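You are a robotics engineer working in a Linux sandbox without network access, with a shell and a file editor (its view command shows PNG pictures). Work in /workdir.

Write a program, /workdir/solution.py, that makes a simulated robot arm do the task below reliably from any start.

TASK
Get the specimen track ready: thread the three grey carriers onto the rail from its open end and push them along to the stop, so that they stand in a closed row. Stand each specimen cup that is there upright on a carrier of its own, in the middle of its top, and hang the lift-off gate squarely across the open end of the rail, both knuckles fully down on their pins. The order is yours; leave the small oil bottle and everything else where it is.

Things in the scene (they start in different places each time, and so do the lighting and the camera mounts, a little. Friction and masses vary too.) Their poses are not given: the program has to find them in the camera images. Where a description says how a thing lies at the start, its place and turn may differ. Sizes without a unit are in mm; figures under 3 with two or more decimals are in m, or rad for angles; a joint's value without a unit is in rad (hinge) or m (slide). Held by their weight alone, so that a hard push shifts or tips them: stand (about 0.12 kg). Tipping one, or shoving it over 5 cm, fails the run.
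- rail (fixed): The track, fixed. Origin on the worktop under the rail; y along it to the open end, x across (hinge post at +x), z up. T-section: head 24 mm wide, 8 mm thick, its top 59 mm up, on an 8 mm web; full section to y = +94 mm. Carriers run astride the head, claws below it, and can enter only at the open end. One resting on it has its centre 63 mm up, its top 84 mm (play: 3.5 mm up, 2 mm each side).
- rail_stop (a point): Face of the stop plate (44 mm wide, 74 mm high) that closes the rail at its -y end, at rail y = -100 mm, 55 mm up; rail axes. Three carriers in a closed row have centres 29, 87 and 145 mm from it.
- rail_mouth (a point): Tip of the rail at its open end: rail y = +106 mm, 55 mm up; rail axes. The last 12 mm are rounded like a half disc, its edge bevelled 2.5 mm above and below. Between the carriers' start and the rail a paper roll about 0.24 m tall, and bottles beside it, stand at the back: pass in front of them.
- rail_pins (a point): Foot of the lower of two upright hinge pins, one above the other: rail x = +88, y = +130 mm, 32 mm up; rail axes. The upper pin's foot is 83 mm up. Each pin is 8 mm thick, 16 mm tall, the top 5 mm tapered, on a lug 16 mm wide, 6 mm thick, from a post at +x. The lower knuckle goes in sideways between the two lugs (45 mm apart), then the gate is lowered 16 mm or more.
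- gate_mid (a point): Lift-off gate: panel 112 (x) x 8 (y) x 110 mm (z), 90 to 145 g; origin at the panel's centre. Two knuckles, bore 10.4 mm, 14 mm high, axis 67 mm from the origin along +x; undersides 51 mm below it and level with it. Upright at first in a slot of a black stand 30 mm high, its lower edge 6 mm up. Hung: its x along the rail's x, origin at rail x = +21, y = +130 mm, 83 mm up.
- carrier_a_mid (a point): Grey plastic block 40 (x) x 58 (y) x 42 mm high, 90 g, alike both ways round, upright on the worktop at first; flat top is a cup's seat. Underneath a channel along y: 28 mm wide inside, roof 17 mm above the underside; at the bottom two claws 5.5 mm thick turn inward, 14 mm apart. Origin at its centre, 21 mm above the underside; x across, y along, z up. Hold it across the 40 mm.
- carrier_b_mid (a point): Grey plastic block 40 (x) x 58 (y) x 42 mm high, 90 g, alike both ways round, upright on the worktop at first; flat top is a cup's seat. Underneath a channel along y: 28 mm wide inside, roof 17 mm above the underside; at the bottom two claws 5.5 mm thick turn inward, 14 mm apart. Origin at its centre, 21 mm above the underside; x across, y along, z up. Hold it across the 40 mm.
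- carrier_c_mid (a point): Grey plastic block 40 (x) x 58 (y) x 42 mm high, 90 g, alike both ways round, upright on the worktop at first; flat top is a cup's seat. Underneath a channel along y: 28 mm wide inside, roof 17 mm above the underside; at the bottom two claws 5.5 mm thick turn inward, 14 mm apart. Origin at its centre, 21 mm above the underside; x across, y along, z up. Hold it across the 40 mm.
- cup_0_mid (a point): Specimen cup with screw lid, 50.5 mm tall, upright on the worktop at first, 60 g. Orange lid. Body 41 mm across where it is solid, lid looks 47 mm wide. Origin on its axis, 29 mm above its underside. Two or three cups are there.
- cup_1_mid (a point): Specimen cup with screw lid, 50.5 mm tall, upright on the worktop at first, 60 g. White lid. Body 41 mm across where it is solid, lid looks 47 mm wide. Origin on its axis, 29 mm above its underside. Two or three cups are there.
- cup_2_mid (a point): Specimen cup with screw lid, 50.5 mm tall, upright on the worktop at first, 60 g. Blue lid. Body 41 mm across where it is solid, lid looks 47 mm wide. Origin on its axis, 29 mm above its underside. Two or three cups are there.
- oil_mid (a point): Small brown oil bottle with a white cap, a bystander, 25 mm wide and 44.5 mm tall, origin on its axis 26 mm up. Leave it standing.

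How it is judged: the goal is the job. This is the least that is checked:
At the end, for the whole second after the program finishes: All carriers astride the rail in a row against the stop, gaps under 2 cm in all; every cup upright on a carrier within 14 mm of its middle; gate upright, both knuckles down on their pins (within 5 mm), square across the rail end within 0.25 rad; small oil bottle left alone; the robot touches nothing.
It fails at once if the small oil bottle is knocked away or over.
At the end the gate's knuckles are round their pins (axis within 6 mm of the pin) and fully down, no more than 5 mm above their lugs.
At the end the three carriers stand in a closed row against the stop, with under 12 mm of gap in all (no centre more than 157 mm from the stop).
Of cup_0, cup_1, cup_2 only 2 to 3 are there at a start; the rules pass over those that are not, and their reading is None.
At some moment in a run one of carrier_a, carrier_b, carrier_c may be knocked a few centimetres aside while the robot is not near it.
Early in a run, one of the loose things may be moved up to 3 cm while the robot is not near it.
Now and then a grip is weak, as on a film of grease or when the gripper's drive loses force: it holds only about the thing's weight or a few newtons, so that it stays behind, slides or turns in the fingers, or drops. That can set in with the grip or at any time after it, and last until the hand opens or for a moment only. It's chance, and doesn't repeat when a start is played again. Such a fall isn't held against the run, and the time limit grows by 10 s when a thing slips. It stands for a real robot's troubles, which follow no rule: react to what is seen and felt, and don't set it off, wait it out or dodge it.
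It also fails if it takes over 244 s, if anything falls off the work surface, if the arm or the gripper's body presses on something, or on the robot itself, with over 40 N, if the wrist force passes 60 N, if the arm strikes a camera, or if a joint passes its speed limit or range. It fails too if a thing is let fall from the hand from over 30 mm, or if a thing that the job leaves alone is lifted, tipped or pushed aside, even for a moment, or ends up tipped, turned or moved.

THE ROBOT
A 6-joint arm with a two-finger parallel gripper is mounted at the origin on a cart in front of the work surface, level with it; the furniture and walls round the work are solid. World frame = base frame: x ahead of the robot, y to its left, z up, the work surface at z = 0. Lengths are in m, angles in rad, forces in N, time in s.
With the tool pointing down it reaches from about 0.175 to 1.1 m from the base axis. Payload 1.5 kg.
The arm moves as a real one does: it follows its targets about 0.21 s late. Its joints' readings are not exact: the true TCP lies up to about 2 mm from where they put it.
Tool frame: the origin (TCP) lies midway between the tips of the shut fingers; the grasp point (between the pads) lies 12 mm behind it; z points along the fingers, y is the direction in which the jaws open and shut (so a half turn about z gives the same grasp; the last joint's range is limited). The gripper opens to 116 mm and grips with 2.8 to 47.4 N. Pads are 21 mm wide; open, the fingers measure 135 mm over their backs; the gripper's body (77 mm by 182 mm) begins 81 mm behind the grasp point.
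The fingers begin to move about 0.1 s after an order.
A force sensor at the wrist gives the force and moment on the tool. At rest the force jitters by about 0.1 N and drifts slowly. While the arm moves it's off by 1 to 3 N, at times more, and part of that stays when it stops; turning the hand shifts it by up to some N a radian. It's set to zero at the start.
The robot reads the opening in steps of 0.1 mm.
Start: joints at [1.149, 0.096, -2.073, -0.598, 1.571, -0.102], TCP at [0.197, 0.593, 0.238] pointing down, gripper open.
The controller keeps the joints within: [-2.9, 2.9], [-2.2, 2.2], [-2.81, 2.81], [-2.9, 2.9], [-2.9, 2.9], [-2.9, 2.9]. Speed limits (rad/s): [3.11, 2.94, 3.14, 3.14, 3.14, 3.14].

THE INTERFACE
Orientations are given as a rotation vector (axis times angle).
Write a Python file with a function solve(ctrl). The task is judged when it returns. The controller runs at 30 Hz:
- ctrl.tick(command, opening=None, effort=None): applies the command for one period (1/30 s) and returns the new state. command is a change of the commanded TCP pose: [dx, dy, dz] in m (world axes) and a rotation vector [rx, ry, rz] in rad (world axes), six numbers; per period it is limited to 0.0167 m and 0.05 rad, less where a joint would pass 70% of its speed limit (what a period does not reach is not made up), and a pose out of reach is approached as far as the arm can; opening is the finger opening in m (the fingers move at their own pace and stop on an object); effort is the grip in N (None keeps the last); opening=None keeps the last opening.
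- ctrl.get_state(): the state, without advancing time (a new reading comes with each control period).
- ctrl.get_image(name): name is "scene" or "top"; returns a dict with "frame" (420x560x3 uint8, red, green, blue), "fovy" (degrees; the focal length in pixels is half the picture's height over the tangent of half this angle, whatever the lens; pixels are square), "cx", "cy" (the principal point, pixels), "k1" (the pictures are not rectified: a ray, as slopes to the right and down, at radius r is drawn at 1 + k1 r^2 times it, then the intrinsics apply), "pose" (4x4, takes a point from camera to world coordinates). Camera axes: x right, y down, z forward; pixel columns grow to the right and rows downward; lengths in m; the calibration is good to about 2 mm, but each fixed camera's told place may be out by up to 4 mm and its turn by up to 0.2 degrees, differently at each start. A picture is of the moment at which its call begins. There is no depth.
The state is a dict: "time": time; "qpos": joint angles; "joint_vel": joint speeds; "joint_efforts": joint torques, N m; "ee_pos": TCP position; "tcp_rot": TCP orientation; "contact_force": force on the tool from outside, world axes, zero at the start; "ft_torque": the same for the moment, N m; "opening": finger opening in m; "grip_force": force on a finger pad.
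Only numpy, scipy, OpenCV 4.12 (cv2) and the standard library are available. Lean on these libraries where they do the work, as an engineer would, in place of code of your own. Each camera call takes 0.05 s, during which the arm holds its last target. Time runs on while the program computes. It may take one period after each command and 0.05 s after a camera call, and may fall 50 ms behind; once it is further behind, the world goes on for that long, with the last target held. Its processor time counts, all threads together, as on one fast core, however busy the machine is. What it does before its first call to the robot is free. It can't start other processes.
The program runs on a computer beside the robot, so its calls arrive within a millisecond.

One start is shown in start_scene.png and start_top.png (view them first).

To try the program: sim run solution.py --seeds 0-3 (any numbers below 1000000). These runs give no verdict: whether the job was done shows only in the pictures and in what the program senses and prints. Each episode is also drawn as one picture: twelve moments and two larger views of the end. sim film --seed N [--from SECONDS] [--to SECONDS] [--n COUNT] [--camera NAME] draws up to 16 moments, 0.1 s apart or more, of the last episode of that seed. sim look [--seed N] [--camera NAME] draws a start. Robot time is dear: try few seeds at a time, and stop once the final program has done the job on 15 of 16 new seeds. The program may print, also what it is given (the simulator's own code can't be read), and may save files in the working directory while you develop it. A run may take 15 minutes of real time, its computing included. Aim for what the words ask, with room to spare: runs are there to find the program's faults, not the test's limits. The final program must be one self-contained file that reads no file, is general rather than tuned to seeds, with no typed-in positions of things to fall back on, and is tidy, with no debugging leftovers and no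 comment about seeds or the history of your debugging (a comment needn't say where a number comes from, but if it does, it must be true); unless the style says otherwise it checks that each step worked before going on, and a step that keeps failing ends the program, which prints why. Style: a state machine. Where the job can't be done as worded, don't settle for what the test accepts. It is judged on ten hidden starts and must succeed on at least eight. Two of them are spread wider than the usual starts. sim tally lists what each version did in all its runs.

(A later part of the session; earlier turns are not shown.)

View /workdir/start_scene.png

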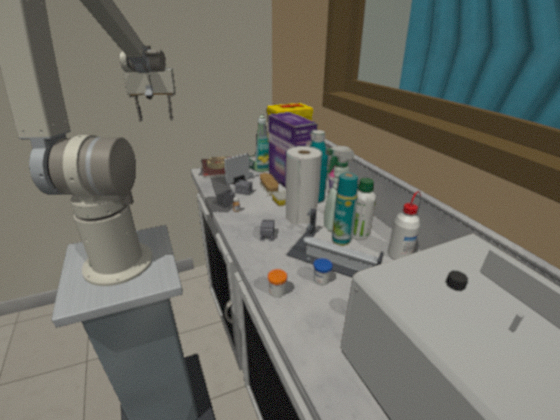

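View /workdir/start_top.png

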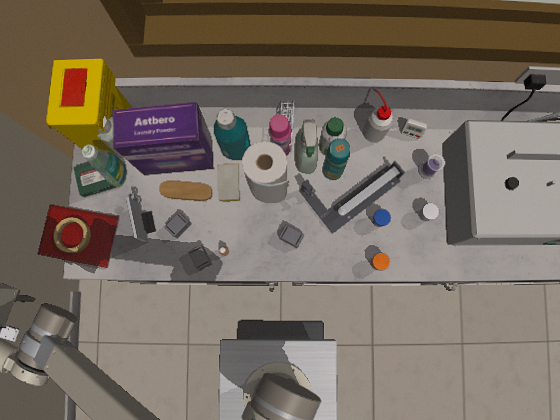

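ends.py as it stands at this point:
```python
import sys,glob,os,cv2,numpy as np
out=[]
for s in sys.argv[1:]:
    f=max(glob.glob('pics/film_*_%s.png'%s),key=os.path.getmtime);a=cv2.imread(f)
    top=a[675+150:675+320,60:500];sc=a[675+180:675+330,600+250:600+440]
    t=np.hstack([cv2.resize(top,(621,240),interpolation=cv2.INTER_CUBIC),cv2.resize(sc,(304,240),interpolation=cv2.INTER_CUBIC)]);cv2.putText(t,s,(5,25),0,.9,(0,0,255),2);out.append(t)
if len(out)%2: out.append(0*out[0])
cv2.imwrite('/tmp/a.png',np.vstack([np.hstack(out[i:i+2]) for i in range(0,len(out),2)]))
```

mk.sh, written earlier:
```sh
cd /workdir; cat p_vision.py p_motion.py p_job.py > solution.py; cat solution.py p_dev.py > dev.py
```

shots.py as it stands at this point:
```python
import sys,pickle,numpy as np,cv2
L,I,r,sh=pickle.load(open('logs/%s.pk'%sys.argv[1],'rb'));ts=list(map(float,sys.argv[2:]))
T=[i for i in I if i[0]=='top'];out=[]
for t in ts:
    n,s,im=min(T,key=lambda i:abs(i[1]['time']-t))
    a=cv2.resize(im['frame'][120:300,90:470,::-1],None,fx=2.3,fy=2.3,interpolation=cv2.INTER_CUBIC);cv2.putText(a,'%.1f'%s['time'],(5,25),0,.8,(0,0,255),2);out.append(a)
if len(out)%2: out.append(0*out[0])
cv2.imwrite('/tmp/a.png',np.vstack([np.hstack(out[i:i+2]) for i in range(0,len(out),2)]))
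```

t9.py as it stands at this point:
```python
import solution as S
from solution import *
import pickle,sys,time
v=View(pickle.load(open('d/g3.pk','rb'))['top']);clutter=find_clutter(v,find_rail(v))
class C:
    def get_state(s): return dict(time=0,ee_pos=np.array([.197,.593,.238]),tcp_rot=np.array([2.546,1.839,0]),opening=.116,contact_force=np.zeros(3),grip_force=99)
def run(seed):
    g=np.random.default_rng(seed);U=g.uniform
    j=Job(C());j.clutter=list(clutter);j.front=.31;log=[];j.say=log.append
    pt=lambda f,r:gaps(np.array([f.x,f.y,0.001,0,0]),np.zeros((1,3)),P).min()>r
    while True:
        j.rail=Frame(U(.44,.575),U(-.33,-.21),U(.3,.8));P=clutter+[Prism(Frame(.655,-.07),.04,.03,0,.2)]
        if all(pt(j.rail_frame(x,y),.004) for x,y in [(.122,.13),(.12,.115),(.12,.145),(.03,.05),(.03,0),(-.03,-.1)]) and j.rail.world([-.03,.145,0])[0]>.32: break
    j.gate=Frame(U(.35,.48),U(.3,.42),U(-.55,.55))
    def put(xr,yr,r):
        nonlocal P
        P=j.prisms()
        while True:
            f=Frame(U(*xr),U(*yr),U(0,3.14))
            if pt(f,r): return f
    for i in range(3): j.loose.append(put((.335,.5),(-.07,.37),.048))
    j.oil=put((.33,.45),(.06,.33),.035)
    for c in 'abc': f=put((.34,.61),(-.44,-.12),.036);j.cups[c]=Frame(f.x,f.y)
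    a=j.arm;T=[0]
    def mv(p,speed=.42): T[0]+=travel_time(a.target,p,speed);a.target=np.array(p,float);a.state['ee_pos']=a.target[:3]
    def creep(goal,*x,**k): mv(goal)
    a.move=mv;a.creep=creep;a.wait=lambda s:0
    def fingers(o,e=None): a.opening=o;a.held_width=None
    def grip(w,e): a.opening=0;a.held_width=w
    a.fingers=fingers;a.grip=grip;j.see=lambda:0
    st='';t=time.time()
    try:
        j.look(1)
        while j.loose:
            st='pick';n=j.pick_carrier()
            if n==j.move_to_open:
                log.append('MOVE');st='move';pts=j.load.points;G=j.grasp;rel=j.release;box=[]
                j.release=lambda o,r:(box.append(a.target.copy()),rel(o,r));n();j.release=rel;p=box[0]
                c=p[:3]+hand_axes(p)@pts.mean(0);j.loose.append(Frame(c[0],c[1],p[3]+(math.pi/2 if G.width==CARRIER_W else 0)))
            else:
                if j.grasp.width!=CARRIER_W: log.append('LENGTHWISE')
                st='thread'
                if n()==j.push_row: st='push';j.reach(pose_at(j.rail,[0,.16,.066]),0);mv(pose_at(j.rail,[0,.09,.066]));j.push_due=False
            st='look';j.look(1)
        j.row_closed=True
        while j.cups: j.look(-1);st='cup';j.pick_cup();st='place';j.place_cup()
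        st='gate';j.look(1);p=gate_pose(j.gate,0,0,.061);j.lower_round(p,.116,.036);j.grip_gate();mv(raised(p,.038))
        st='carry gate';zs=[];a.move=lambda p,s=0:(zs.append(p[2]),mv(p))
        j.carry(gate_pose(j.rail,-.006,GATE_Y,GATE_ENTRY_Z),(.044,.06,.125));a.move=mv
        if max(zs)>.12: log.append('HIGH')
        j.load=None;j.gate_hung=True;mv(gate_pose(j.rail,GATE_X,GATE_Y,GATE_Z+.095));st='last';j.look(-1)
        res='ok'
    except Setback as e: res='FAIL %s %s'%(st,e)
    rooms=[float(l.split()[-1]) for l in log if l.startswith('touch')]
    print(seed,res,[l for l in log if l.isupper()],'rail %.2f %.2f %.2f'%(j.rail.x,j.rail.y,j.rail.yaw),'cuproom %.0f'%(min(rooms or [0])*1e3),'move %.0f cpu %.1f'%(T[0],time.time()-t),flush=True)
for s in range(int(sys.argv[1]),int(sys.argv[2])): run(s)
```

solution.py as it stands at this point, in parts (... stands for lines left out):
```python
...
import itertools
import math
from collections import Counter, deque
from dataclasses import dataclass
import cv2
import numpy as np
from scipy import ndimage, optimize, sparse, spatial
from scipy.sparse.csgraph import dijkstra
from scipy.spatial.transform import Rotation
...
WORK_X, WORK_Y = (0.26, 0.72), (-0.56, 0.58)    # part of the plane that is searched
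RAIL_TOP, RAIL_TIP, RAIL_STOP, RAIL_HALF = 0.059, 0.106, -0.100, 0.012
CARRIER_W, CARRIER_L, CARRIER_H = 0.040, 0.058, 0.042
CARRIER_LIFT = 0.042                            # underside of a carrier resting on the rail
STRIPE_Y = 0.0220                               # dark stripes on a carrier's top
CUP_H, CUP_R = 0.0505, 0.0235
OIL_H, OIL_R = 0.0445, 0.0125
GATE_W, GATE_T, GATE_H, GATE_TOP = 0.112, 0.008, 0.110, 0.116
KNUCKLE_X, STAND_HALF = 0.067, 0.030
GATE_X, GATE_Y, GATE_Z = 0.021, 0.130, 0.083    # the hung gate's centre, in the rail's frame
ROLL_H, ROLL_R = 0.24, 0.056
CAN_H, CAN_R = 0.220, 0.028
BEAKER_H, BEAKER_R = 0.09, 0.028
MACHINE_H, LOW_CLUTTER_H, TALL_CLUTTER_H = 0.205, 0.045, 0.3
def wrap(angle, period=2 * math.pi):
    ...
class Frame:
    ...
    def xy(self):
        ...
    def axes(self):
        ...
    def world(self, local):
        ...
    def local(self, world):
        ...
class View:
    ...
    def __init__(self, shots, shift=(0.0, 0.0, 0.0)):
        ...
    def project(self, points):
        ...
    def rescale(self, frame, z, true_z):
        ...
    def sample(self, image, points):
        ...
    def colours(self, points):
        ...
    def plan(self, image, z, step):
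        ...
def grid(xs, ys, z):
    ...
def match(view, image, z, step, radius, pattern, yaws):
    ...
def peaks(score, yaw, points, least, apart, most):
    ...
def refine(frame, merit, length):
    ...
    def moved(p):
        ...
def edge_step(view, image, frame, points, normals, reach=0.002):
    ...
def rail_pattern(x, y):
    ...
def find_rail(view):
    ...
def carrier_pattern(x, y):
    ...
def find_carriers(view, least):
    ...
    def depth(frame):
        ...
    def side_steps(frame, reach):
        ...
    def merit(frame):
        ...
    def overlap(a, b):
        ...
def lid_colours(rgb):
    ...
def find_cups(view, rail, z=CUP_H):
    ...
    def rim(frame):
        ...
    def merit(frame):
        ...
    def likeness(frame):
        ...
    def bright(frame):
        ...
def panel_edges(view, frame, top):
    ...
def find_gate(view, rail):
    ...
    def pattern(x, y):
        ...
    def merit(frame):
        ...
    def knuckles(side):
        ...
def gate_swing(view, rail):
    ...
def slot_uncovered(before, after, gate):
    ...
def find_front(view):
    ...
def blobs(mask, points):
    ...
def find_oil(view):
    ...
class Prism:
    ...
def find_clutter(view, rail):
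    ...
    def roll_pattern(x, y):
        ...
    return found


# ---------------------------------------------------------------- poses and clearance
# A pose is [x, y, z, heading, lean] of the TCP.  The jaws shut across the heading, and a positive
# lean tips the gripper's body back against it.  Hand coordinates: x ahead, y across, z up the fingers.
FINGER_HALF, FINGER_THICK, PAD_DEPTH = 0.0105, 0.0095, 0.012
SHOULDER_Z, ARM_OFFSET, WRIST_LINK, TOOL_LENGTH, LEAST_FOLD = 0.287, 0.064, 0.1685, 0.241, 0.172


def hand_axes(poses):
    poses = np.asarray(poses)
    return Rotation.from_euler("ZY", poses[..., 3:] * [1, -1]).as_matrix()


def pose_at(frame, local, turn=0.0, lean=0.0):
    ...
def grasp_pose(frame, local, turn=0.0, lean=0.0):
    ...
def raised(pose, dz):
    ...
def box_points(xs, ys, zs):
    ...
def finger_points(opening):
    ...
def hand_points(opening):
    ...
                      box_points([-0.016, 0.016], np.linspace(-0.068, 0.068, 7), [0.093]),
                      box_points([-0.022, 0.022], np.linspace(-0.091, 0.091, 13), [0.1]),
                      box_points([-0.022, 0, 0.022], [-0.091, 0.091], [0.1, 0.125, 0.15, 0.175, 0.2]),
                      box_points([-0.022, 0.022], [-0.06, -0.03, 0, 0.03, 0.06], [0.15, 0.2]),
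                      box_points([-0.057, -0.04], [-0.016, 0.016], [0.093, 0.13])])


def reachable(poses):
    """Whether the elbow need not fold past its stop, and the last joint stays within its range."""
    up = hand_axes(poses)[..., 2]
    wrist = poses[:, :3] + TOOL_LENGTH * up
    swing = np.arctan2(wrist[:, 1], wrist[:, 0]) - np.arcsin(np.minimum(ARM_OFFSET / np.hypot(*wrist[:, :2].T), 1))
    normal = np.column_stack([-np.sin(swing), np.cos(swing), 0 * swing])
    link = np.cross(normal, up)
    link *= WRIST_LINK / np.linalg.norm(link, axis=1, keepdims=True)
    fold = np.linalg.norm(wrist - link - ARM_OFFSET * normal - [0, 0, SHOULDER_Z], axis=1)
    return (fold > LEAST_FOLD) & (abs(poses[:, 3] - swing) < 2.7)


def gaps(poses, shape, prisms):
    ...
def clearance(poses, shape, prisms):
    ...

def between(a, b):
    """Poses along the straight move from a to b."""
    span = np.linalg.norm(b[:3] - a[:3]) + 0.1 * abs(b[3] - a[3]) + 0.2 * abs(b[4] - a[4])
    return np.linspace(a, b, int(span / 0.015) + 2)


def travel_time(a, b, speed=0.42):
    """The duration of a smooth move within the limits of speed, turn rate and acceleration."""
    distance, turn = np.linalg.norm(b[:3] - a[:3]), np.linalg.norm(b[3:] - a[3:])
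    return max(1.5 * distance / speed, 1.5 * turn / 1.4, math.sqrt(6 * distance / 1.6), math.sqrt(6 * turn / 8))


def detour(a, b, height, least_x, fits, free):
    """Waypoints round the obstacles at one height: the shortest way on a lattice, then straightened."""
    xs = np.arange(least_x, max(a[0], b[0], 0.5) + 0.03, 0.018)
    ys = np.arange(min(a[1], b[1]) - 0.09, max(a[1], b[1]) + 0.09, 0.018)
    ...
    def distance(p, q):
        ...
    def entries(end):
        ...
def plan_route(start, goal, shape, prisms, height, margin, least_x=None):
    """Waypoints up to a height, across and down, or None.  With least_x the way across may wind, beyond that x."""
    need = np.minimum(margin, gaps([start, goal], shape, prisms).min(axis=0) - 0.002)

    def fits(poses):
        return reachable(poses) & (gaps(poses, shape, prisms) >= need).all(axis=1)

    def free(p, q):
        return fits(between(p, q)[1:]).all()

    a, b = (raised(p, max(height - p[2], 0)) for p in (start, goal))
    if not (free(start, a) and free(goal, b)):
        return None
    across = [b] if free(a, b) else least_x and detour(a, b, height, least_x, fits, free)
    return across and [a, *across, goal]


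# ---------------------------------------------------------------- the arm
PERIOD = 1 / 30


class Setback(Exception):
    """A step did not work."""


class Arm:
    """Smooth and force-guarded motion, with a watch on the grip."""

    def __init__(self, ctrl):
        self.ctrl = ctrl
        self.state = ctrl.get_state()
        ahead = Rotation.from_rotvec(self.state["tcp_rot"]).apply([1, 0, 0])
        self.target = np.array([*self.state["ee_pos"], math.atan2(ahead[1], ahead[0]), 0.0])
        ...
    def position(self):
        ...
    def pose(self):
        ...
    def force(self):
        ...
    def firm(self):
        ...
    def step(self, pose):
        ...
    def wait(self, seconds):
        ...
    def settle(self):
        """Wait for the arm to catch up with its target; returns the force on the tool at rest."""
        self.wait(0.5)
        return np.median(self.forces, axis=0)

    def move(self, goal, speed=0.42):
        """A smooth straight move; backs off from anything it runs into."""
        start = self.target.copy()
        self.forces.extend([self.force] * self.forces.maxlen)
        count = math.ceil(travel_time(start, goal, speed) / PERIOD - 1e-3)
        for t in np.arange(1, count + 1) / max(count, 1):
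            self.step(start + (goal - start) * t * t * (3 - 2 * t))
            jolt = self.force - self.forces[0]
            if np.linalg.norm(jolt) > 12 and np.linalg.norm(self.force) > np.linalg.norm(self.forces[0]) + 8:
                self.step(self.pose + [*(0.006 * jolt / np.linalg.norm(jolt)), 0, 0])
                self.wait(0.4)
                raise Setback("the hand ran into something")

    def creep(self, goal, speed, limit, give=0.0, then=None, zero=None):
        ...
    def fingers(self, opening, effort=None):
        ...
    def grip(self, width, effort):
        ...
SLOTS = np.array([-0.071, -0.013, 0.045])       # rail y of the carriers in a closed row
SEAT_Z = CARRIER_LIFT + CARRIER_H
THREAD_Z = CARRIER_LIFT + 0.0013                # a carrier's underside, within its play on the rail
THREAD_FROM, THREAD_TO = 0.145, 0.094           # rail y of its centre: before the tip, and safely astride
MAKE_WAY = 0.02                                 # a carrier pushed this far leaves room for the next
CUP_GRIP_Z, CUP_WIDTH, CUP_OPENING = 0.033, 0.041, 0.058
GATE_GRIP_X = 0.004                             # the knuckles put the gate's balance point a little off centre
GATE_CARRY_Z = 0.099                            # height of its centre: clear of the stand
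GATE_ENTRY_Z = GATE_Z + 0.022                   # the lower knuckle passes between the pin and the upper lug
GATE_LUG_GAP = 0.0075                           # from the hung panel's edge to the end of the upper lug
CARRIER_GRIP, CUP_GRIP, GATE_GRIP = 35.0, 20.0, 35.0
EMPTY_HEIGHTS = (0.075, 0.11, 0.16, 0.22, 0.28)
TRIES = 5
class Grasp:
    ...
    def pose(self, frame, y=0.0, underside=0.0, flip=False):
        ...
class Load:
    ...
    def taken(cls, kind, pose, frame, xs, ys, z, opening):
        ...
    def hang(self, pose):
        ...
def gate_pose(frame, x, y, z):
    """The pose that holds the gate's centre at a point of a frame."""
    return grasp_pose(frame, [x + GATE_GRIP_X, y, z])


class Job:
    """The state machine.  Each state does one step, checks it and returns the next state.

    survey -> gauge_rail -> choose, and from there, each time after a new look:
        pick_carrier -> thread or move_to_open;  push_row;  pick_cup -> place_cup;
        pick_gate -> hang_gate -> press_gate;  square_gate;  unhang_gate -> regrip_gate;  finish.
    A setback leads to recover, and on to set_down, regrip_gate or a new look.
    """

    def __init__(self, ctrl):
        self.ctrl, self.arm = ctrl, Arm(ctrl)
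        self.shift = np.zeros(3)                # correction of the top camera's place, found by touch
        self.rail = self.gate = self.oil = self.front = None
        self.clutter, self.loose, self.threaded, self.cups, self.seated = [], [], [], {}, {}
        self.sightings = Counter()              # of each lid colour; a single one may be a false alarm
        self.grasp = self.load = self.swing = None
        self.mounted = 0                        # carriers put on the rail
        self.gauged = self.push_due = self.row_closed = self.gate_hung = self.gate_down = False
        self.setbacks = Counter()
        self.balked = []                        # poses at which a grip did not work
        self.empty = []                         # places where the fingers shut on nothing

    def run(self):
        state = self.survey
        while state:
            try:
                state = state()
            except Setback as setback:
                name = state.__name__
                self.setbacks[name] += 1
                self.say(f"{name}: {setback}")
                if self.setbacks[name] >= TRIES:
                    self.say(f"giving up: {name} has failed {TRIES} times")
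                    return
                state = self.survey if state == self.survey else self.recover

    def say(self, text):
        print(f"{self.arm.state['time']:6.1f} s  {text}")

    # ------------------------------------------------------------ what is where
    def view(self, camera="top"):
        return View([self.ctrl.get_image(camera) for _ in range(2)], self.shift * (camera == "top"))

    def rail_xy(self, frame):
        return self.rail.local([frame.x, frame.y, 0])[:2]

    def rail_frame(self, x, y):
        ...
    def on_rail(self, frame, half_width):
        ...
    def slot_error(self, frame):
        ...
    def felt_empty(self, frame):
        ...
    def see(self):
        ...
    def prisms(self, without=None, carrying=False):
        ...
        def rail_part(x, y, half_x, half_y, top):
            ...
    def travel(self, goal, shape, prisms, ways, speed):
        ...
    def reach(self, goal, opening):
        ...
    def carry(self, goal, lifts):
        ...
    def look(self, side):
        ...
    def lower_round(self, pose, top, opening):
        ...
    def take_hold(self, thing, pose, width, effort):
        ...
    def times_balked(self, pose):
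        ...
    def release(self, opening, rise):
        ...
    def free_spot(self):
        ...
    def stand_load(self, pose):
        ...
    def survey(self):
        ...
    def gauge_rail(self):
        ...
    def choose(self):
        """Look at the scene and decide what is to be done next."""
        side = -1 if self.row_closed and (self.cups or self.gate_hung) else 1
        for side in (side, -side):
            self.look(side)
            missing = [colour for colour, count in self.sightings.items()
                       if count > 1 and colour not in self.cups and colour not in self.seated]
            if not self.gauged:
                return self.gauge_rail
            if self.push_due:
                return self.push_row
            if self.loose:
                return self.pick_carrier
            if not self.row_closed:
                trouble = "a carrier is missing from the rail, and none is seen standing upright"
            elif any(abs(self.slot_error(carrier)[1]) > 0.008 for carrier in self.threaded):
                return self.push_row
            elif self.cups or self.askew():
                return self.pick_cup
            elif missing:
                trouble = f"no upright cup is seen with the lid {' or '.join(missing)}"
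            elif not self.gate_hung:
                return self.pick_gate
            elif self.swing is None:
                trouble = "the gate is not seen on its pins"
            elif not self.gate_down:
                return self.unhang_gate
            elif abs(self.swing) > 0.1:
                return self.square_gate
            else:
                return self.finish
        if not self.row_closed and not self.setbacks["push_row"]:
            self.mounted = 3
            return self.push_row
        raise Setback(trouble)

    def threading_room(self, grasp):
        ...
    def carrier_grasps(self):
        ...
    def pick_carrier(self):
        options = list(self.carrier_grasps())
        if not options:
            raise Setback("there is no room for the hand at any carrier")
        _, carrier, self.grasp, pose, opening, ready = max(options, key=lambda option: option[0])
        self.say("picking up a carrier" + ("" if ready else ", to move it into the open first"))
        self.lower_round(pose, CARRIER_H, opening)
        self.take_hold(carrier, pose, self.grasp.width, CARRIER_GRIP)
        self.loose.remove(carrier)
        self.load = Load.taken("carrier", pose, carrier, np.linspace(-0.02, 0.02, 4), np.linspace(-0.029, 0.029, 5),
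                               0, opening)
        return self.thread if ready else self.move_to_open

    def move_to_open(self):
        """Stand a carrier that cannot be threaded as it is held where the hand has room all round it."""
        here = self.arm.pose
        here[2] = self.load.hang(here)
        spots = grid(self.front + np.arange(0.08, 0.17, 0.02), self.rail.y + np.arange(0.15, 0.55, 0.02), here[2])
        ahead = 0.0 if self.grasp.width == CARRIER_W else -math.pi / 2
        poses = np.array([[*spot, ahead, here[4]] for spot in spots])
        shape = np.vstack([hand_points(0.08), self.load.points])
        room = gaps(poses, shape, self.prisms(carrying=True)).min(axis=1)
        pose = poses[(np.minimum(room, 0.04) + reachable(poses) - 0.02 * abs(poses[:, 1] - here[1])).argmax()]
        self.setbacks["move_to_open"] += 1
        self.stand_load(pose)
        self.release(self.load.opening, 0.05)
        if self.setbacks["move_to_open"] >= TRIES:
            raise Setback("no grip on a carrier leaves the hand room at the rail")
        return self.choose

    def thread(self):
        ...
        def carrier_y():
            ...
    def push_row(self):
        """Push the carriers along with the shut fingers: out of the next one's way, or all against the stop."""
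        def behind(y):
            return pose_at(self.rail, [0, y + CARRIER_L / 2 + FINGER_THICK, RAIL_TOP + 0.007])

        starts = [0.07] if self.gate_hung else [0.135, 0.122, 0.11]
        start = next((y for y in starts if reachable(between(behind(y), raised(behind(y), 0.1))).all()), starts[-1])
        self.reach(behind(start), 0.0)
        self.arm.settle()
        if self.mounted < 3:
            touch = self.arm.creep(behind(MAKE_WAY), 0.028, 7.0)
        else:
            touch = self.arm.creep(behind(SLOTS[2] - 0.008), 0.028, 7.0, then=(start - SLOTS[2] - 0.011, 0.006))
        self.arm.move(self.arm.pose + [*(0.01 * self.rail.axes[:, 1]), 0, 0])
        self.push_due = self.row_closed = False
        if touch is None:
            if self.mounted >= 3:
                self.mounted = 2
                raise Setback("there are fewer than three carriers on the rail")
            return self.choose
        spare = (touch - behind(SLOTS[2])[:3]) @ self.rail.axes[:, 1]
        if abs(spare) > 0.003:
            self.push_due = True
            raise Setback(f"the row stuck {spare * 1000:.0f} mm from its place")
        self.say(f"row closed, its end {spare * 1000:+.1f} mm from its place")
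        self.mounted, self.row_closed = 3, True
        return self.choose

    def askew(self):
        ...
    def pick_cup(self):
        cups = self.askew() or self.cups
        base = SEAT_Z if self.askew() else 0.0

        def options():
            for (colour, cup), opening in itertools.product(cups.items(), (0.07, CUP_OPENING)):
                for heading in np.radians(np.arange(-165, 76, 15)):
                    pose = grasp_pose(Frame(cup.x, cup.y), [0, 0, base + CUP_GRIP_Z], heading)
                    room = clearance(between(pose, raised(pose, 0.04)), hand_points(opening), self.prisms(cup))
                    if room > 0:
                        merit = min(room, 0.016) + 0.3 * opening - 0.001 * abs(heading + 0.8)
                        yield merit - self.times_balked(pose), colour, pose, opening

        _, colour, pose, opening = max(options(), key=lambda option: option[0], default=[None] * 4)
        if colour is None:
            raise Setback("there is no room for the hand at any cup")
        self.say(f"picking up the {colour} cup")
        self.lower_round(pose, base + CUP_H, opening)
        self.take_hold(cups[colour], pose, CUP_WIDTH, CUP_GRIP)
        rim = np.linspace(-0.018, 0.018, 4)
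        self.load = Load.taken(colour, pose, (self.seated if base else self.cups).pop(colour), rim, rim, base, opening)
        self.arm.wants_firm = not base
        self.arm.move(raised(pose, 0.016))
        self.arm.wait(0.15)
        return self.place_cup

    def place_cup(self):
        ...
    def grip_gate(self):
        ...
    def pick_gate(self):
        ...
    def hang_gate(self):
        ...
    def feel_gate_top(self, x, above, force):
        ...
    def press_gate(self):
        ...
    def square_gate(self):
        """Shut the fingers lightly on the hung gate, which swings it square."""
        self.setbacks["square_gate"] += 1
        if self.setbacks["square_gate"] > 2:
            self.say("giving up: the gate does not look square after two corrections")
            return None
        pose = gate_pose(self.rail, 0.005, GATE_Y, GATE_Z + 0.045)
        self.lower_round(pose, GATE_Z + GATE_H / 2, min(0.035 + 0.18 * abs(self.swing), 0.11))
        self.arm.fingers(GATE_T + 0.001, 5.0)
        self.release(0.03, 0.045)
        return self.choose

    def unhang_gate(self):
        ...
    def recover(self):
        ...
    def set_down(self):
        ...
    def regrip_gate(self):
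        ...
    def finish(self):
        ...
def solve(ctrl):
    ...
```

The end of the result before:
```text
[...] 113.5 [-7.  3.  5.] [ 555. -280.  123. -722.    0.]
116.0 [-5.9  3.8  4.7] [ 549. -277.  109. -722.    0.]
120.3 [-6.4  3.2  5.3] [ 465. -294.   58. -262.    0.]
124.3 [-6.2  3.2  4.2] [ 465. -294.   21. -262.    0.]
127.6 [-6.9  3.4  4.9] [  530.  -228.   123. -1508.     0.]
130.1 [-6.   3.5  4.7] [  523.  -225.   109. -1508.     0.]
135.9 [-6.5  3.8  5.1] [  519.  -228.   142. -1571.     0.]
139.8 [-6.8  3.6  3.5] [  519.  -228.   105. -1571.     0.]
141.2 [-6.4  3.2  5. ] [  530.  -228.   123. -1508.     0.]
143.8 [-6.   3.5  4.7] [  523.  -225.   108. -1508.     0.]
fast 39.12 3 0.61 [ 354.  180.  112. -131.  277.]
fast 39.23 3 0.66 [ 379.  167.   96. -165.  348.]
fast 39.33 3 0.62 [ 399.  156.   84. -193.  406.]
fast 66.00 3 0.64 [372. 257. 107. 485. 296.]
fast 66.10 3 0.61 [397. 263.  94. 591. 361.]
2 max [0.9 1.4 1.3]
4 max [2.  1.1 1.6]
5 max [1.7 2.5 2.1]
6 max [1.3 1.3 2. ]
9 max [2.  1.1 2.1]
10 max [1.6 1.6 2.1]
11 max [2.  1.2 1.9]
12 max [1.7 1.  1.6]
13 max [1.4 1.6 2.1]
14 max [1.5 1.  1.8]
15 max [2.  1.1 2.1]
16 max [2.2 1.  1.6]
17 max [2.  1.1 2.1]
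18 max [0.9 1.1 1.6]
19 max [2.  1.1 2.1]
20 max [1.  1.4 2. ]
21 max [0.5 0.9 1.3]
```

```bash
cd /workdir && cat > t16.py <<'E'
from solution import *
import pickle,sys
np.set_printoptions(precision=2,suppress=True,linewidth=150)
def span(poses):
    up = hand_axes(poses)[..., 2]
    wrist = poses[:, :3] + TOOL_LENGTH * up
    swing = np.arctan2(wrist[:, 1], wrist[:, 0]) - np.arcsin(np.minimum(ARM_OFFSET / np.hypot(*wrist[:, :2].T), 1))
    normal = np.column_stack([-np.sin(swing), np.cos(swing), 0 * swing])
    link = np.cross(normal, up)
    link *= WRIST_LINK / np.linalg.norm(link, axis=1, keepdims=True)
    return wrist - link - ARM_OFFSET * normal - [0, 0, SHOULDER_Z],swing
EE=[];X=[]
for k in range(2,23):
    try: L,I,_,_=pickle.load(open('logs/%s.pk'%k,'rb'))
    except Exception: continue
    t=L[:,0];T=L[:,1:6];P=L[:,6:9];q=L[:,17:23];F=L[:,9:12]
    rest=[i for i in range(15,len(L)-1) if np.ptp(T[i-15:i+1],axis=0).max()<1e-9 and np.abs(T[i-16]-T[i]).max()>1e-9 or False]
    rest=[i for i in range(18,len(L)-1) if np.ptp(T[i-15:i+1],axis=0).max()<1e-9 and np.abs(T[i+1]-T[i]).max()>1e-9 and np.abs(T[i-19]-T[i]).max()>1e-9 and np.linalg.norm(F[i])<5]
    E=(P[rest]-T[rest,:3])*1e3
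    if k!=22 and len(E): EE.append(E)
    rot=[]
    for n,s,im in I[2:-2:2]:
        i=abs(t-s['time']).argmin()
        if np.ptp(T[max(i-14,0):i+1],axis=0).max()<1e-9 or k==22: rot.append(Rotation.from_rotvec(s['tcp_rot'])*Rotation.from_matrix(hand_axes(T[i])*[1,-1,-1]).inv())
    print(k,len(E),'rot mrad',np.array([r.magnitude()*1e3 for r in rot])[-6:])
    S,sw=span(T);d=np.linalg.norm(np.diff(S,axis=0),axis=1)/np.linalg.norm(S[1:],axis=1)*30;le=abs(np.diff(T[:,4]))*30;h=abs(np.diff(T[:,3]-sw))*30
    v=abs(np.diff(q,axis=0))/np.diff(t)[:,None]/[3.11,2.94,3.14,3.14,3.14,3.14]
    vm=v.max(1)
    for i in range(15,len(vm)-5):
        if vm[i]>.42 and vm[i]==vm[i-8:i+9].max(): X.append([k,t[i],vm[i],v[i].argmax(),d[i-12:i].max(),le[i-12:i].max(),(d+le)[i-12:i].max(),h[i-12:i].max()])
EE=np.vstack(EE);print(len(EE),np.percentile(EE,[0,5,50,95,100],axis=0))
X=np.array(X);print(X[np.argsort(-X[:,2])][:45])
E
python3 t16.py
```

```text
2 1 rot mrad [1.57 1.69]
3 3 rot mrad [1.58]
4 18 rot mrad [1.58 1.31 1.25]
5 10 rot mrad [1.58 5.57 5.43]
6 20 rot mrad [1.57 1.5  1.03]
7 16 rot mrad [1.59]
8 19 rot mrad [1.59]
9 18 rot mrad [1.57 1.21 1.09]
10 20 rot mrad [1.59 1.93 1.91]
11 20 rot mrad [1.59 1.59 1.4 ]
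12 20 rot mrad [1.57 1.53 1.04]
13 20 rot mrad [1.58 1.72 1.37]
14 22 rot mrad [1.57 1.5  0.56]
15 21 rot mrad [1.57 1.18 1.42 0.84]
16 23 rot mrad [1.57 1.52 1.01]
17 26 rot mrad [1.57 1.72 0.87]
18 23 rot mrad [1.57 1.55 1.58 1.09]
19 27 rot mrad [1.57 1.32 0.6 ]
20 5 rot mrad [1.58]
21 4 rot mrad [1.58]
22 16 rot mrad [22.69 19.55 14.02 16.21 22.68 22.37]
336 [[-1.17 -0.48 -0.69]
 [-0.54  0.04  0.28]
 [ 0.09  0.53  1.15]
 [ 0.84  1.24  1.97]
 [ 2.03  2.49  2.17]]
[[ 20.    16.64   0.69   5.     1.01   0.51   1.5    2.36]
 [ 13.    15.38   0.68   5.     1.07   0.1    1.17   2.22]
 [  5.    14.97   0.67   5.     1.24   0.     1.24   2.27]
 [  3.    15.02   0.67   5.     1.24   0.     1.24   2.26]
 [  8.    23.99   0.67   5.     1.15   0.12   1.27   2.22]
 [  8.    16.12   0.67   5.     1.14   0.12   1.26   2.22]
 [  8.    26.32   0.67   5.     1.14   0.12   1.27   2.23]
 [ 10.    16.04   0.67   5.     1.14   0.12   1.26   2.22]
 [ 22.    39.23   0.66   3.     1.88   0.78   2.66   0.06]
 [ 22.    66.     0.64   3.     1.63   0.72   2.35   1.52]
 [  4.    14.94   0.58   5.     1.22   0.17   1.39   2.01]
 [  2.    99.82   0.57   5.     1.15   0.     1.15   1.97]
 [ 11.    50.45   0.56   3.     1.51   0.54   2.05   0.36]
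 [  7.    50.36   0.56   3.     1.51   0.54   2.05   0.36]
 [ 21.    13.09   0.56   5.     1.32   0.     1.32   1.84]
 [ 13.    13.02   0.55   5.     1.31   0.     1.31   1.8 ]
 [ 11.   122.47   0.55   5.     1.33   0.     1.33   1.81]
 [ 13.   125.67   0.54   5.     0.74   0.     0.74   1.8 ]
 [ 13.   100.75   0.53   5.     0.91   0.     0.91   1.72]
 [ 20.    42.77   0.53   3.     1.48   0.67   2.16   0.13]
 [  8.   125.75   0.53   5.     0.88   0.     0.88   1.7 ]
 [ 10.   103.88   0.53   5.     0.88   0.     0.88   1.7 ]
 [  5.    78.58   0.52   5.     1.29   0.     1.29   1.73]
 [ 13.    35.92   0.51   5.     1.05   0.     1.05   1.77]
 [ 16.    96.15   0.51   5.     0.88   0.     0.88   1.62]
 [ 18.   107.     0.51   5.     0.88   0.     0.88   1.62]
 [ 12.    96.1    0.51   5.     0.88   0.     0.88   1.62]
 [  3.    90.37   0.5    0.     1.01   0.     1.01   1.63]
 [  3.    83.09   0.5    0.     1.01   0.     1.01   1.63]
 [  3.    68.57   0.5    0.     1.01   0.     1.01   1.63]
 [  3.    75.83   0.5    0.     1.01   0.     1.01   1.63]
 [  7.    15.01   0.5    3.     1.55   0.44   1.98   1.23]
 [  3.    97.63   0.5    0.     1.01   0.     1.01   1.63]
 [  3.    94.28   0.5    0.     0.87   0.     0.87   1.62]
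 [  3.    87.03   0.5    0.     0.87   0.     0.87   1.62]
 [  3.    72.53   0.5    0.     0.87   0.     0.87   1.62]
 [  3.    79.75   0.5    0.     0.87   0.     0.87   1.62]
 [ 14.    13.42   0.5    5.     1.29   0.     1.29   1.63]
 [ 22.    21.11   0.49   5.     0.98   0.     0.98   1.69]
 [  2.   112.72   0.49   5.     1.33   0.     1.33   1.7 ]
 [  5.    12.74   0.49   5.     1.3    0.     1.3    1.6 ]
 [  3.    12.7    0.49   5.     1.3    0.     1.3    1.6 ]
 [  5.    76.52   0.49   5.     1.21   0.     1.21   1.59]
 [ 17.   115.24   0.49   5.     1.1    0.     1.1    1.69]
 [  9.    76.67   0.49   5.     1.1    0.     1.1    1.69]]
```

```bash
cd /workdir && python3 - <<'E'
def rep(a,b):
    global p
    assert p.count(a)==1,a
    p=p.replace(a,b)
p=open('p_motion.py').read()
rep('''def reachable(poses):
    """Whether the elbow need not fold past its stop, and the last joint stays within its range."""
''','''def posture(poses):
    """The first joint's angle, and the line from the shoulder to the end of the forearm."""
''')
rep('''    fold = np.linalg.norm(wrist - link - ARM_OFFSET * normal - [0, 0, SHOULDER_Z], axis=1)
    return (fold > LEAST_FOLD) & (abs(poses[:, 3] - swing) < 2.7)
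''','''    return swing, wrist - link - ARM_OFFSET * normal - [0, 0, SHOULDER_Z]


def reachable(poses):
    """Whether the elbow need not fold past its stop, and the last joint stays within its range."""
    swing, span = posture(poses)
    return (np.linalg.norm(span, axis=1) > LEAST_FOLD) & (abs(poses[:, 3] - swing) < 2.7)
''')
rep('''def travel_time(a, b, speed=0.42):
    """The duration of a smooth move within the limits of speed, turn rate and acceleration."""
    distance, turn = np.linalg.norm(b[:3] - a[:3]), np.linalg.norm(b[3:] - a[3:])
    return max(1.5 * distance / speed, 1.5 * turn / 1.4, math.sqrt(6 * distance / 1.6), math.sqrt(6 * turn / 8))
''','''def eased(a, b, count):
    """Poses at count equal steps of time along a straight move that starts and ends gently, and its start."""
    t = np.linspace(0, 1, count + 1)
    return a + np.outer(t * t * (3 - 2 * t), b - a)


def travel_time(a, b, speed):
    """The duration of a move within the limits of speed and acceleration, and slow enough for the joints."""
    distance, turn = np.linalg.norm(b[:3] - a[:3]), np.linalg.norm(b[3:] - a[3:])
    poses = eased(a, b, 12)
    swing, span = posture(poses)
    pitch = np.linalg.norm(np.diff(span, axis=0), axis=1) / np.linalg.norm(span[1:], axis=1) + abs(np.diff(poses[:, 4]))
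    joint_step = max(0.9 * pitch.max(), abs(np.diff([swing, poses[:, 3] - swing])).max())
    return max(1.5 * distance / speed, 1.5 * turn / 1.4, math.sqrt(6 * distance / 1.6), math.sqrt(6 * turn / 8),
               12 * joint_step / JOINT_RATE)
''')
rep('''LEAST_FOLD = 0.287, 0.064, 0.1685, 0.241, 0.172
''','''LEAST_FOLD = 0.287, 0.064, 0.1685, 0.241, 0.172
JOINT_RATE = 1.7                                # rad/s, well below where the controller starts to drop motion
''')
rep('''        start = self.target.copy()
        self.forces.extend([self.force] * self.forces.maxlen)
        count = math.ceil(travel_time(start, goal, speed) / PERIOD - 1e-3)
        for t in np.arange(1, count + 1) / max(count, 1):
            self.step(start + (goal - start) * t * t * (3 - 2 * t))
''','''        self.forces.extend([self.force] * self.forces.maxlen)
        count = math.ceil(travel_time(self.target, goal, speed) / PERIOD - 1e-3)
        for pose in eased(self.target, goal, count)[1:]:
            self.step(pose)
''')
rep('''        """Wait for the arm to catch up with its target; returns the force on the tool at rest."""
        self.wait(0.5)
''','''        """Wait for the arm to catch up, and make up any motion it has dropped; returns the force at rest."""
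        self.wait(0.5)
        goal, turn = self.target, Rotation.from_rotvec(self.state["tcp_rot"])
        astray = math.dist(self.position, goal[:3]) > 0.003 or (turn * self.turn.inv()).magnitude() > 0.008
        if astray and np.linalg.norm(self.force) < 8:
            self.target, self.turn = self.pose, turn
            self.move(goal, 0.05)
            self.wait(0.5)
''')
rep('''    """A step did not work."""
''','''    """A step did not work."""


class Stuck(Exception):
    """A fault remains, however often it is corrected."""
''')
open('p_motion.py','w').write(p)

p=open('p_job.py').read()
rep('''                state = state()
            except Setback''','''                state = state()
            except Stuck as fault:
                self.say(f"giving up: {fault}")
                return
            except Setback''')
rep('''    # ------------------------------------------------------------ what is where
''','''    def correcting(self, fault, most):
        self.corrections[fault] += 1
        if self.corrections[fault] > most:
            raise Stuck(f"{fault}, after {most} corrections")
        self.say(f"correcting: {fault}")

    # ------------------------------------------------------------ what is where
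''')
rep("        self.setbacks = Counter()\n","        self.setbacks, self.corrections = Counter(), Counter()\n")
rep("        self.mounted = 0                        # carriers put on the rail\n","        self.mounted = 0                        # carriers put on the rail\n        self.closings = 0                       # times the row was felt to be closed; touch outweighs the camera\n")
rep("elif any(abs(self.slot_error(carrier)[1]) > 0.008 for carrier in self.threaded):","elif self.closings < 3 and any(abs(self.slot_error(carrier)[1]) > 0.008 for carrier in self.threaded):")
rep("self.mounted, self.row_closed = 3, True","self.mounted, self.row_closed, self.closings = 3, True, self.closings + 1")
rep('''        self.setbacks["move_to_open"] += 1
''','')
rep('''        if self.setbacks["move_to_open"] >= TRIES:
            raise Setback("no grip on a carrier leaves the hand room at the rail")
''','')
rep('''        self.say("picking up a carrier" + ("" if ready else ", to move it into the open first"))
''','''        if not ready:
            self.correcting("the hand has no room to grip a carrier for threading", TRIES)
        self.say("picking up a carrier")
''')
rep('''        base = SEAT_Z if self.askew() else 0.0
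''','''        base = SEAT_Z if self.askew() else 0.0
        if base:
            self.correcting("a cup stands off the middle of its carrier", 3)
''')
rep('''        self.setbacks["square_gate"] += 1
        if self.setbacks["square_gate"] > 2:
            self.say("giving up: the gate does not look square after two corrections")
            return None
''','''        self.correcting("the gate does not look square", 3)
''')
open('p_job.py','w').write(p)
E
sh mk.sh; awk 'length>120' solution.py; sed -i 's/def mv(p,speed=.42): T\[0\]+=travel_time(a.target,p,speed)/def mv(p,speed=.42): T[0]+=travel_time(a.target,np.array(p,float),speed)/' t9.py; python3 t9.py 0 8 | cut -c1-80
cat > hook123.py <<'E'

def HOOK(j):
    a=j.arm;st=a.settle;pg=j.pick_cup;n=[0]
    def settle():
        e=(a.position-a.target[:3])*1e3;t=a.state['time'];f=st()
        print('settle %.1f %.1f'%(t,a.state['time']-t),np.round((a.position-a.target[:3])*1e3,1),round((Rotation.from_rotvec(a.state['tcp_rot'])*a.turn.inv()).magnitude()*1e3,1));return f
    a.settle=settle
    def pick_cup():
        n[0]+=1
        if n[0]==2: a.ctrl.tick([-.005,.003,.004,0.01,0.01,0.01]);print('INJECT')
        return pg()
    j.pick_cup=pick_cup
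E
cat dev.py hook123.py > dev123.py; sim run dev123.py --seeds 123 | cut -c1-200
```

```text
0 ok ['HIGH'] rail 0.44 -0.23 0.76 cuproom 0 move 54 cpu 1.8
1 ok [] rail 0.51 -0.22 0.37 cuproom 0 move 50 cpu 1.5
2 ok [] rail 0.48 -0.29 0.71 cuproom 0 move 51 cpu 1.6
3 ok [] rail 0.45 -0.30 0.70 cuproom 0 move 53 cpu 1.3
4 ok [] rail 0.57 -0.27 0.79 cuproom 0 move 57 cpu 1.4
5 ok [] rail 0.55 -0.23 0.56 cuproom 0 move 56 cpu 1.5
6 ok [] rail 0.51 -0.29 0.48 cuproom 0 move 52 cpu 1.5
7 ok [] rail 0.52 -0.22 0.69 cuproom 0 move 57 cpu 1.6
seed 123: ran (158.74 s, 6.17 s of it while the program computed)
  peaks (forces smoothed over 0.04 s; joint_speed as a share of its limit): {'wrist_N': 12.43, 'joint_speed': 0.55}
  printed:
    settle 4.6 0.5 [0.  0.6 1.1] 1.6
       6.3 s  rail x corrected by -6.3 mm
    settle 7.8 0.5 [0.3 0.4 1.2] 2.2
      11.1 s  rail y corrected by -3.6 mm
      13.5 s  picking up a carrier
    settle 16.8 0.5 [0.2 0.5 1.2] 1.4
    settle 22.0 0.5 [-0.6  1.2  0.6] 1.7
      26.4 s  carrier threaded to rail y = 85 mm
    settle 30.0 0.5 [0.8 0.2 1.8] 2.9
      37.8 s  picking up a carrier
    settle 40.2 0.5 [0.3 0.7 1.4] 2.1
    settle 46.2 0.5 [-0.5  1.  -0. ] 2.4
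      50.6 s  carrier threaded to rail y = 85 mm
    settle 54.1 0.5 [0.8 0.2 1.8] 2.9
      62.0 s  picking up a carrier
    settle 64.2 0.5 [0.3 0.6 1.4] 2.4
    settle 71.2 0.5 [-0.4  0.8  0.1] 1.9
      75.6 s  carrier threaded to rail y = 85 mm
    settle 79.1 0.5 [0.8 0.2 1.8] 2.9
      84.2 s  row closed, its end +0.4 mm from its place
      85.7 s  picking up the orange cup
    settle 87.5 0.5 [0.2 0.4 1.3] 2.2
    settle 93.4 0.5 [-0.1  0.8  1. ] 1.7
    INJECT
      98.3 s  picking up the blue cup
    settle 100.2 1.3 [-0.1  0.1 -0.3] 0.5
    settle 106.1 0.5 [-0.7 -0.4 -0.2] 0.7
     110.8 s  picking up the white cup
    settle 112.9 0.5 [-0.  0. -0.] 0.2
    settle 118.5 0.5 [-0.2 -0.2 -0.3] 0.6
     124.0 s  picking up the gate
    settle 125.9 0.5 [-0.5 -0.5  0.1] 0.8
    settle 129.6 0.5 [ 0.   0.  -0.4] 0.5
    settle 132.0 0.5 [-0.5 -0.4 -0.4] 1.7
    settle 136.1 0.5 [-0.2  1.  -0.4] 0.9
    settle 140.8 0.5 [ 0.4  0.3 -0.6] 0.9
    settle 147.5 0.5 [-1.3  0.2 -1.1] 4.4
    settle 152.0 0.5 [ 0.   0.5 -1. ] 3.4
     155.7 s  gate hung: top -2.4 mm from its height, 2.5 mm lower at the free end
     156.8 s  done: 3 cups within 2.9 mm of the middle, gate +0.03 rad from square
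    log 23
seed 123 drawn, picture: /workdir/pics/film_77_123.png
1 run
```

```bash
cd /workdir && python3 - <<'E'
def rep(a,b):
    global p
    assert p.count(a)==1,a
    p=p.replace(a,b)
p=open('p_motion.py').read()
rep('"""Poses at count equal steps of time along a straight move that starts and ends gently, and its start."""','"""The count + 1 poses, at equal steps of time, of a straight move that starts and ends gently."""')
open('p_motion.py','w').write(p)
E
sh mk.sh; sed -n '/^class Job/,/def prisms/p' solution.py; sed -n '/def lower_round/,/def release/p' solution.py; sed -n '/def move_to_open/,/def thread(/p' solution.py;  python3 - <<'E'
import ast,re
s=open('/workdir/solution.py').read()
t=ast.parse(s)
names=set()
for n in ast.walk(t):
    if isinstance(n,(ast.FunctionDef,ast.ClassDef)): names.add(n.name)
    if isinstance(n,ast.Name) and isinstance(n.ctx,ast.Store): names.add(n.id)
    if isinstance(n,ast.Attribute) and isinstance(n.ctx,ast.Store): names.add(n.attr)
    if isinstance(n,ast.alias): names.add(n.asname or n.name)
print([n for n in names if len(re.findall(r'\b'+n+r'\b',s))<2])
E
```

```text
class Job:
    """The state machine.  Each state does one step, checks it and returns the next state.

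    survey -> gauge_rail -> choose, and from there, each time after a new look:
        pick_carrier -> thread or move_to_open;  push_row;  pick_cup -> place_cup;
        pick_gate -> hang_gate -> press_gate;  square_gate;  unhang_gate -> regrip_gate;  finish.
    A setback leads to recover, and on to set_down, regrip_gate or a new look.
    """

    def __init__(self, ctrl):
        self.ctrl, self.arm = ctrl, Arm(ctrl)
        self.shift = np.zeros(3)                # correction of the top camera's place, found by touch
        self.rail = self.gate = self.oil = self.front = None
        self.clutter, self.loose, self.threaded, self.cups, self.seated = [], [], [], {}, {}
        self.sightings = Counter()              # of each lid colour; a single one may be a false alarm
        self.grasp = self.load = self.swing = None
        self.mounted = 0                        # carriers put on the rail
        self.closings = 0                       # times the row was felt to be closed; touch outweighs the camera
        self.gauged = self.push_due = self.row_closed = self.gate_hung = self.gate_down = False
        self.setbacks, self.corrections = Counter(), Counter()
        self.balked = []                        # poses at which a grip did not work
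        self.empty = []                         # places where the fingers shut on nothing

    def run(self):
        state = self.survey
        while state:
            try:
                state = state()
            except Stuck as fault:
                self.say(f"giving up: {fault}")
                return
            except Setback as setback:
                name = state.__name__
                self.setbacks[name] += 1
                self.say(f"{name}: {setback}")
                if self.setbacks[name] >= TRIES:
                    self.say(f"giving up: {name} has failed {TRIES} times")
                    return
                state = self.survey if state == self.survey else self.recover

    def say(self, text):
        print(f"{self.arm.state['time']:6.1f} s  {text}")

    def correcting(self, fault, most):
        self.corrections[fault] += 1
        if self.corrections[fault] > most:
            raise Stuck(f"{fault}, after {most} corrections")
        self.say(f"correcting: {fault}")

    # ------------------------------------------------------------ what is where
    def view(self, camera="top"):
        return View([self.ctrl.get_image(camera) for _ in range(2)], self.shift * (camera == "top"))

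    def rail_xy(self, frame):
        return self.rail.local([frame.x, frame.y, 0])[:2]

    def rail_frame(self, x, y):
        return Frame(*self.rail.world([x, y, 0])[:2], self.rail.yaw)

    def on_rail(self, frame, half_width):
        x, y = self.rail_xy(frame)
        return abs(x) < half_width and RAIL_STOP < y < RAIL_TIP + 0.005

    def slot_error(self, frame):
        """The offset of a thing from the middle of the nearest place in the row."""
        x, y = self.rail_xy(frame)
        return np.array([x, y - SLOTS[abs(SLOTS - y).argmin()]])

    def felt_empty(self, frame):
        return any(math.dist(frame.xy, place.xy) < 0.006 for place in self.empty)

    def see(self):
        """Update all that can move from a new picture."""
        view = self.view()
        carriers = [(carrier, view.rescale(carrier, CARRIER_H, SEAT_Z))
                    for carrier in find_carriers(view, 0.68 if self.setbacks["choose"] else 0.76)
                    if carrier.x > self.front and not self.felt_empty(carrier)]
        self.threaded = [lifted for _, lifted in carriers if self.on_rail(lifted, 0.02)]
        self.loose = [carrier for carrier, lifted in carriers if not (self.row_closed or self.on_rail(lifted, 0.02))]
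        del self.loose[3:]
        self.seated = {colour: cup for colour, cup in find_cups(view, self.rail, SEAT_Z + CUP_H).items()
                       if self.on_rail(cup, 0.02)} if set(self.sightings) - set(self.cups) else {}
        self.cups = {colour: cup for colour, cup in find_cups(view, self.rail).items()
                     if colour not in self.seated and not self.felt_empty(cup)}
        self.sightings.update(self.cups.keys())
        self.oil = find_oil(view) or self.oil
        if self.gate_hung:
            self.swing = gate_swing(view, self.rail)
        else:
            self.gate = find_gate(view, self.rail) or self.gate

    def prisms(self, without=None, carrying=False):
    def lower_round(self, pose, top, opening):
        """Lower the open fingers round a thing, slowly as their tips pass its top."""
        tips = pose[2] - FINGER_HALF * abs(math.sin(pose[4]))
        above = raised(pose, top + 0.007 - tips)
        self.reach(above, opening)
        self.arm.settle()
        if self.arm.creep(pose, 0.014, 4.0, then=(0.011, 0.04)) is not None:
            self.balked.append(pose)
            raise Setback("the fingers came down on something")

    def take_hold(self, thing, pose, width, effort):
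        """Grip a thing.  If that fails, note the pose, and the place too if nothing was there."""
        try:
            self.arm.grip(width, effort)
        except Setback:
            self.balked.append(pose)
            if self.arm.state["opening"] < 0.005:
                self.empty.append(thing)
                self.sightings = Counter({c: n for c, n in self.sightings.items() if self.cups.get(c) is not thing})
            raise

    def times_balked(self, pose):
        return sum(math.dist(p[:2], pose[:2]) < 0.015 and abs(wrap(p[3] - pose[3], math.pi)) < 0.5 for p in self.balked)

    def release(self, opening, rise):
    def move_to_open(self):
        """Stand a carrier that cannot be threaded as it is held where the hand has room all round it."""
        here = self.arm.pose
        here[2] = self.load.hang(here)
        spots = grid(self.front + np.arange(0.08, 0.17, 0.02), self.rail.y + np.arange(0.15, 0.55, 0.02), here[2])
        ahead = 0.0 if self.grasp.width == CARRIER_W else -math.pi / 2
        poses = np.array([[*spot, ahead, here[4]] for spot in spots])
        shape = np.vstack([hand_points(0.08), self.load.points])
        room = gaps(poses, shape, self.prisms(carrying=True)).min(axis=1)
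        pose = poses[(np.minimum(room, 0.04) + reachable(poses) - 0.02 * abs(poses[:, 1] - here[1])).argmax()]
        self.stand_load(pose)
        self.release(self.load.opening, 0.05)
        return self.choose

    def thread(self):
['solve']
```

```bash
cd /workdir && md5sum solution.py; sim run solution.py --seeds 126-129 > r126.txt 2>&1; grep -v "picking up\|corrected by\|threaded to\|printed\|drawn" r126.txt | cut -c1-200; python3 ends.py 126 127 128 129
```

View /tmp/a.png

```text
269e966bcfc4708515005f70c0fe0791  solution.py
seed 126: ran (136.56 s, 5.09 s of it while the program computed)
  peaks (forces smoothed over 0.04 s; joint_speed as a share of its limit): {'wrist_N': 14.64, 'joint_speed': 0.53}
      76.0 s  row closed, its end +0.4 mm from its place
     133.6 s  gate hung: top -2.4 mm from its height, 2.5 mm lower at the free end
     134.7 s  done: 2 cups within 1.5 mm of the middle, gate +0.00 rad from square
seed 127: ran (173.25 s, 7.02 s of it while the program computed)
  peaks (forces smoothed over 0.04 s; joint_speed as a share of its limit): {'wrist_N': 22.72, 'joint_speed': 0.52}
      60.3 s  thread: the grip weakened to 10.1 N
      90.3 s  row closed, its end +0.4 mm from its place
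     135.9 s  pick_gate: the grip weakened to 14.0 N
     170.4 s  gate hung: top -2.4 mm from its height, 2.4 mm lower at the free end
     171.4 s  done: 3 cups within 2.6 mm of the middle, gate -0.03 rad from square
seed 128: ran (65.9 s, 5.57 s of it while the program computed)
  peaks (forces smoothed over 0.04 s; joint_speed as a share of its limit): {'wrist_N': 8.67, 'joint_speed': 0.5}
      53.6 s  pick_carrier: there is no room for the hand at any carrier
      56.2 s  pick_carrier: there is no room for the hand at any carrier
      58.7 s  pick_carrier: there is no room for the hand at any carrier
      61.3 s  pick_carrier: there is no room for the hand at any carrier
      63.9 s  pick_carrier: there is no room for the hand at any carrier
      63.9 s  giving up: pick_carrier has failed 5 times
seed 129: ran (156.07 s, 6.47 s of it while the program computed)
  peaks (forces smoothed over 0.04 s; joint_speed as a share of its limit): {'wrist_N': 16.01, 'joint_speed': 0.52}
      76.0 s  row closed, its end +0.4 mm from its place
     123.8 s  hang_gate: the grip weakened to 11.9 N
     153.3 s  gate hung: top -2.4 mm from its height, 2.4 mm lower at the free end
     154.3 s  done: 3 cups within 5.3 mm of the middle, gate -0.07 rad from square
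4 run
```

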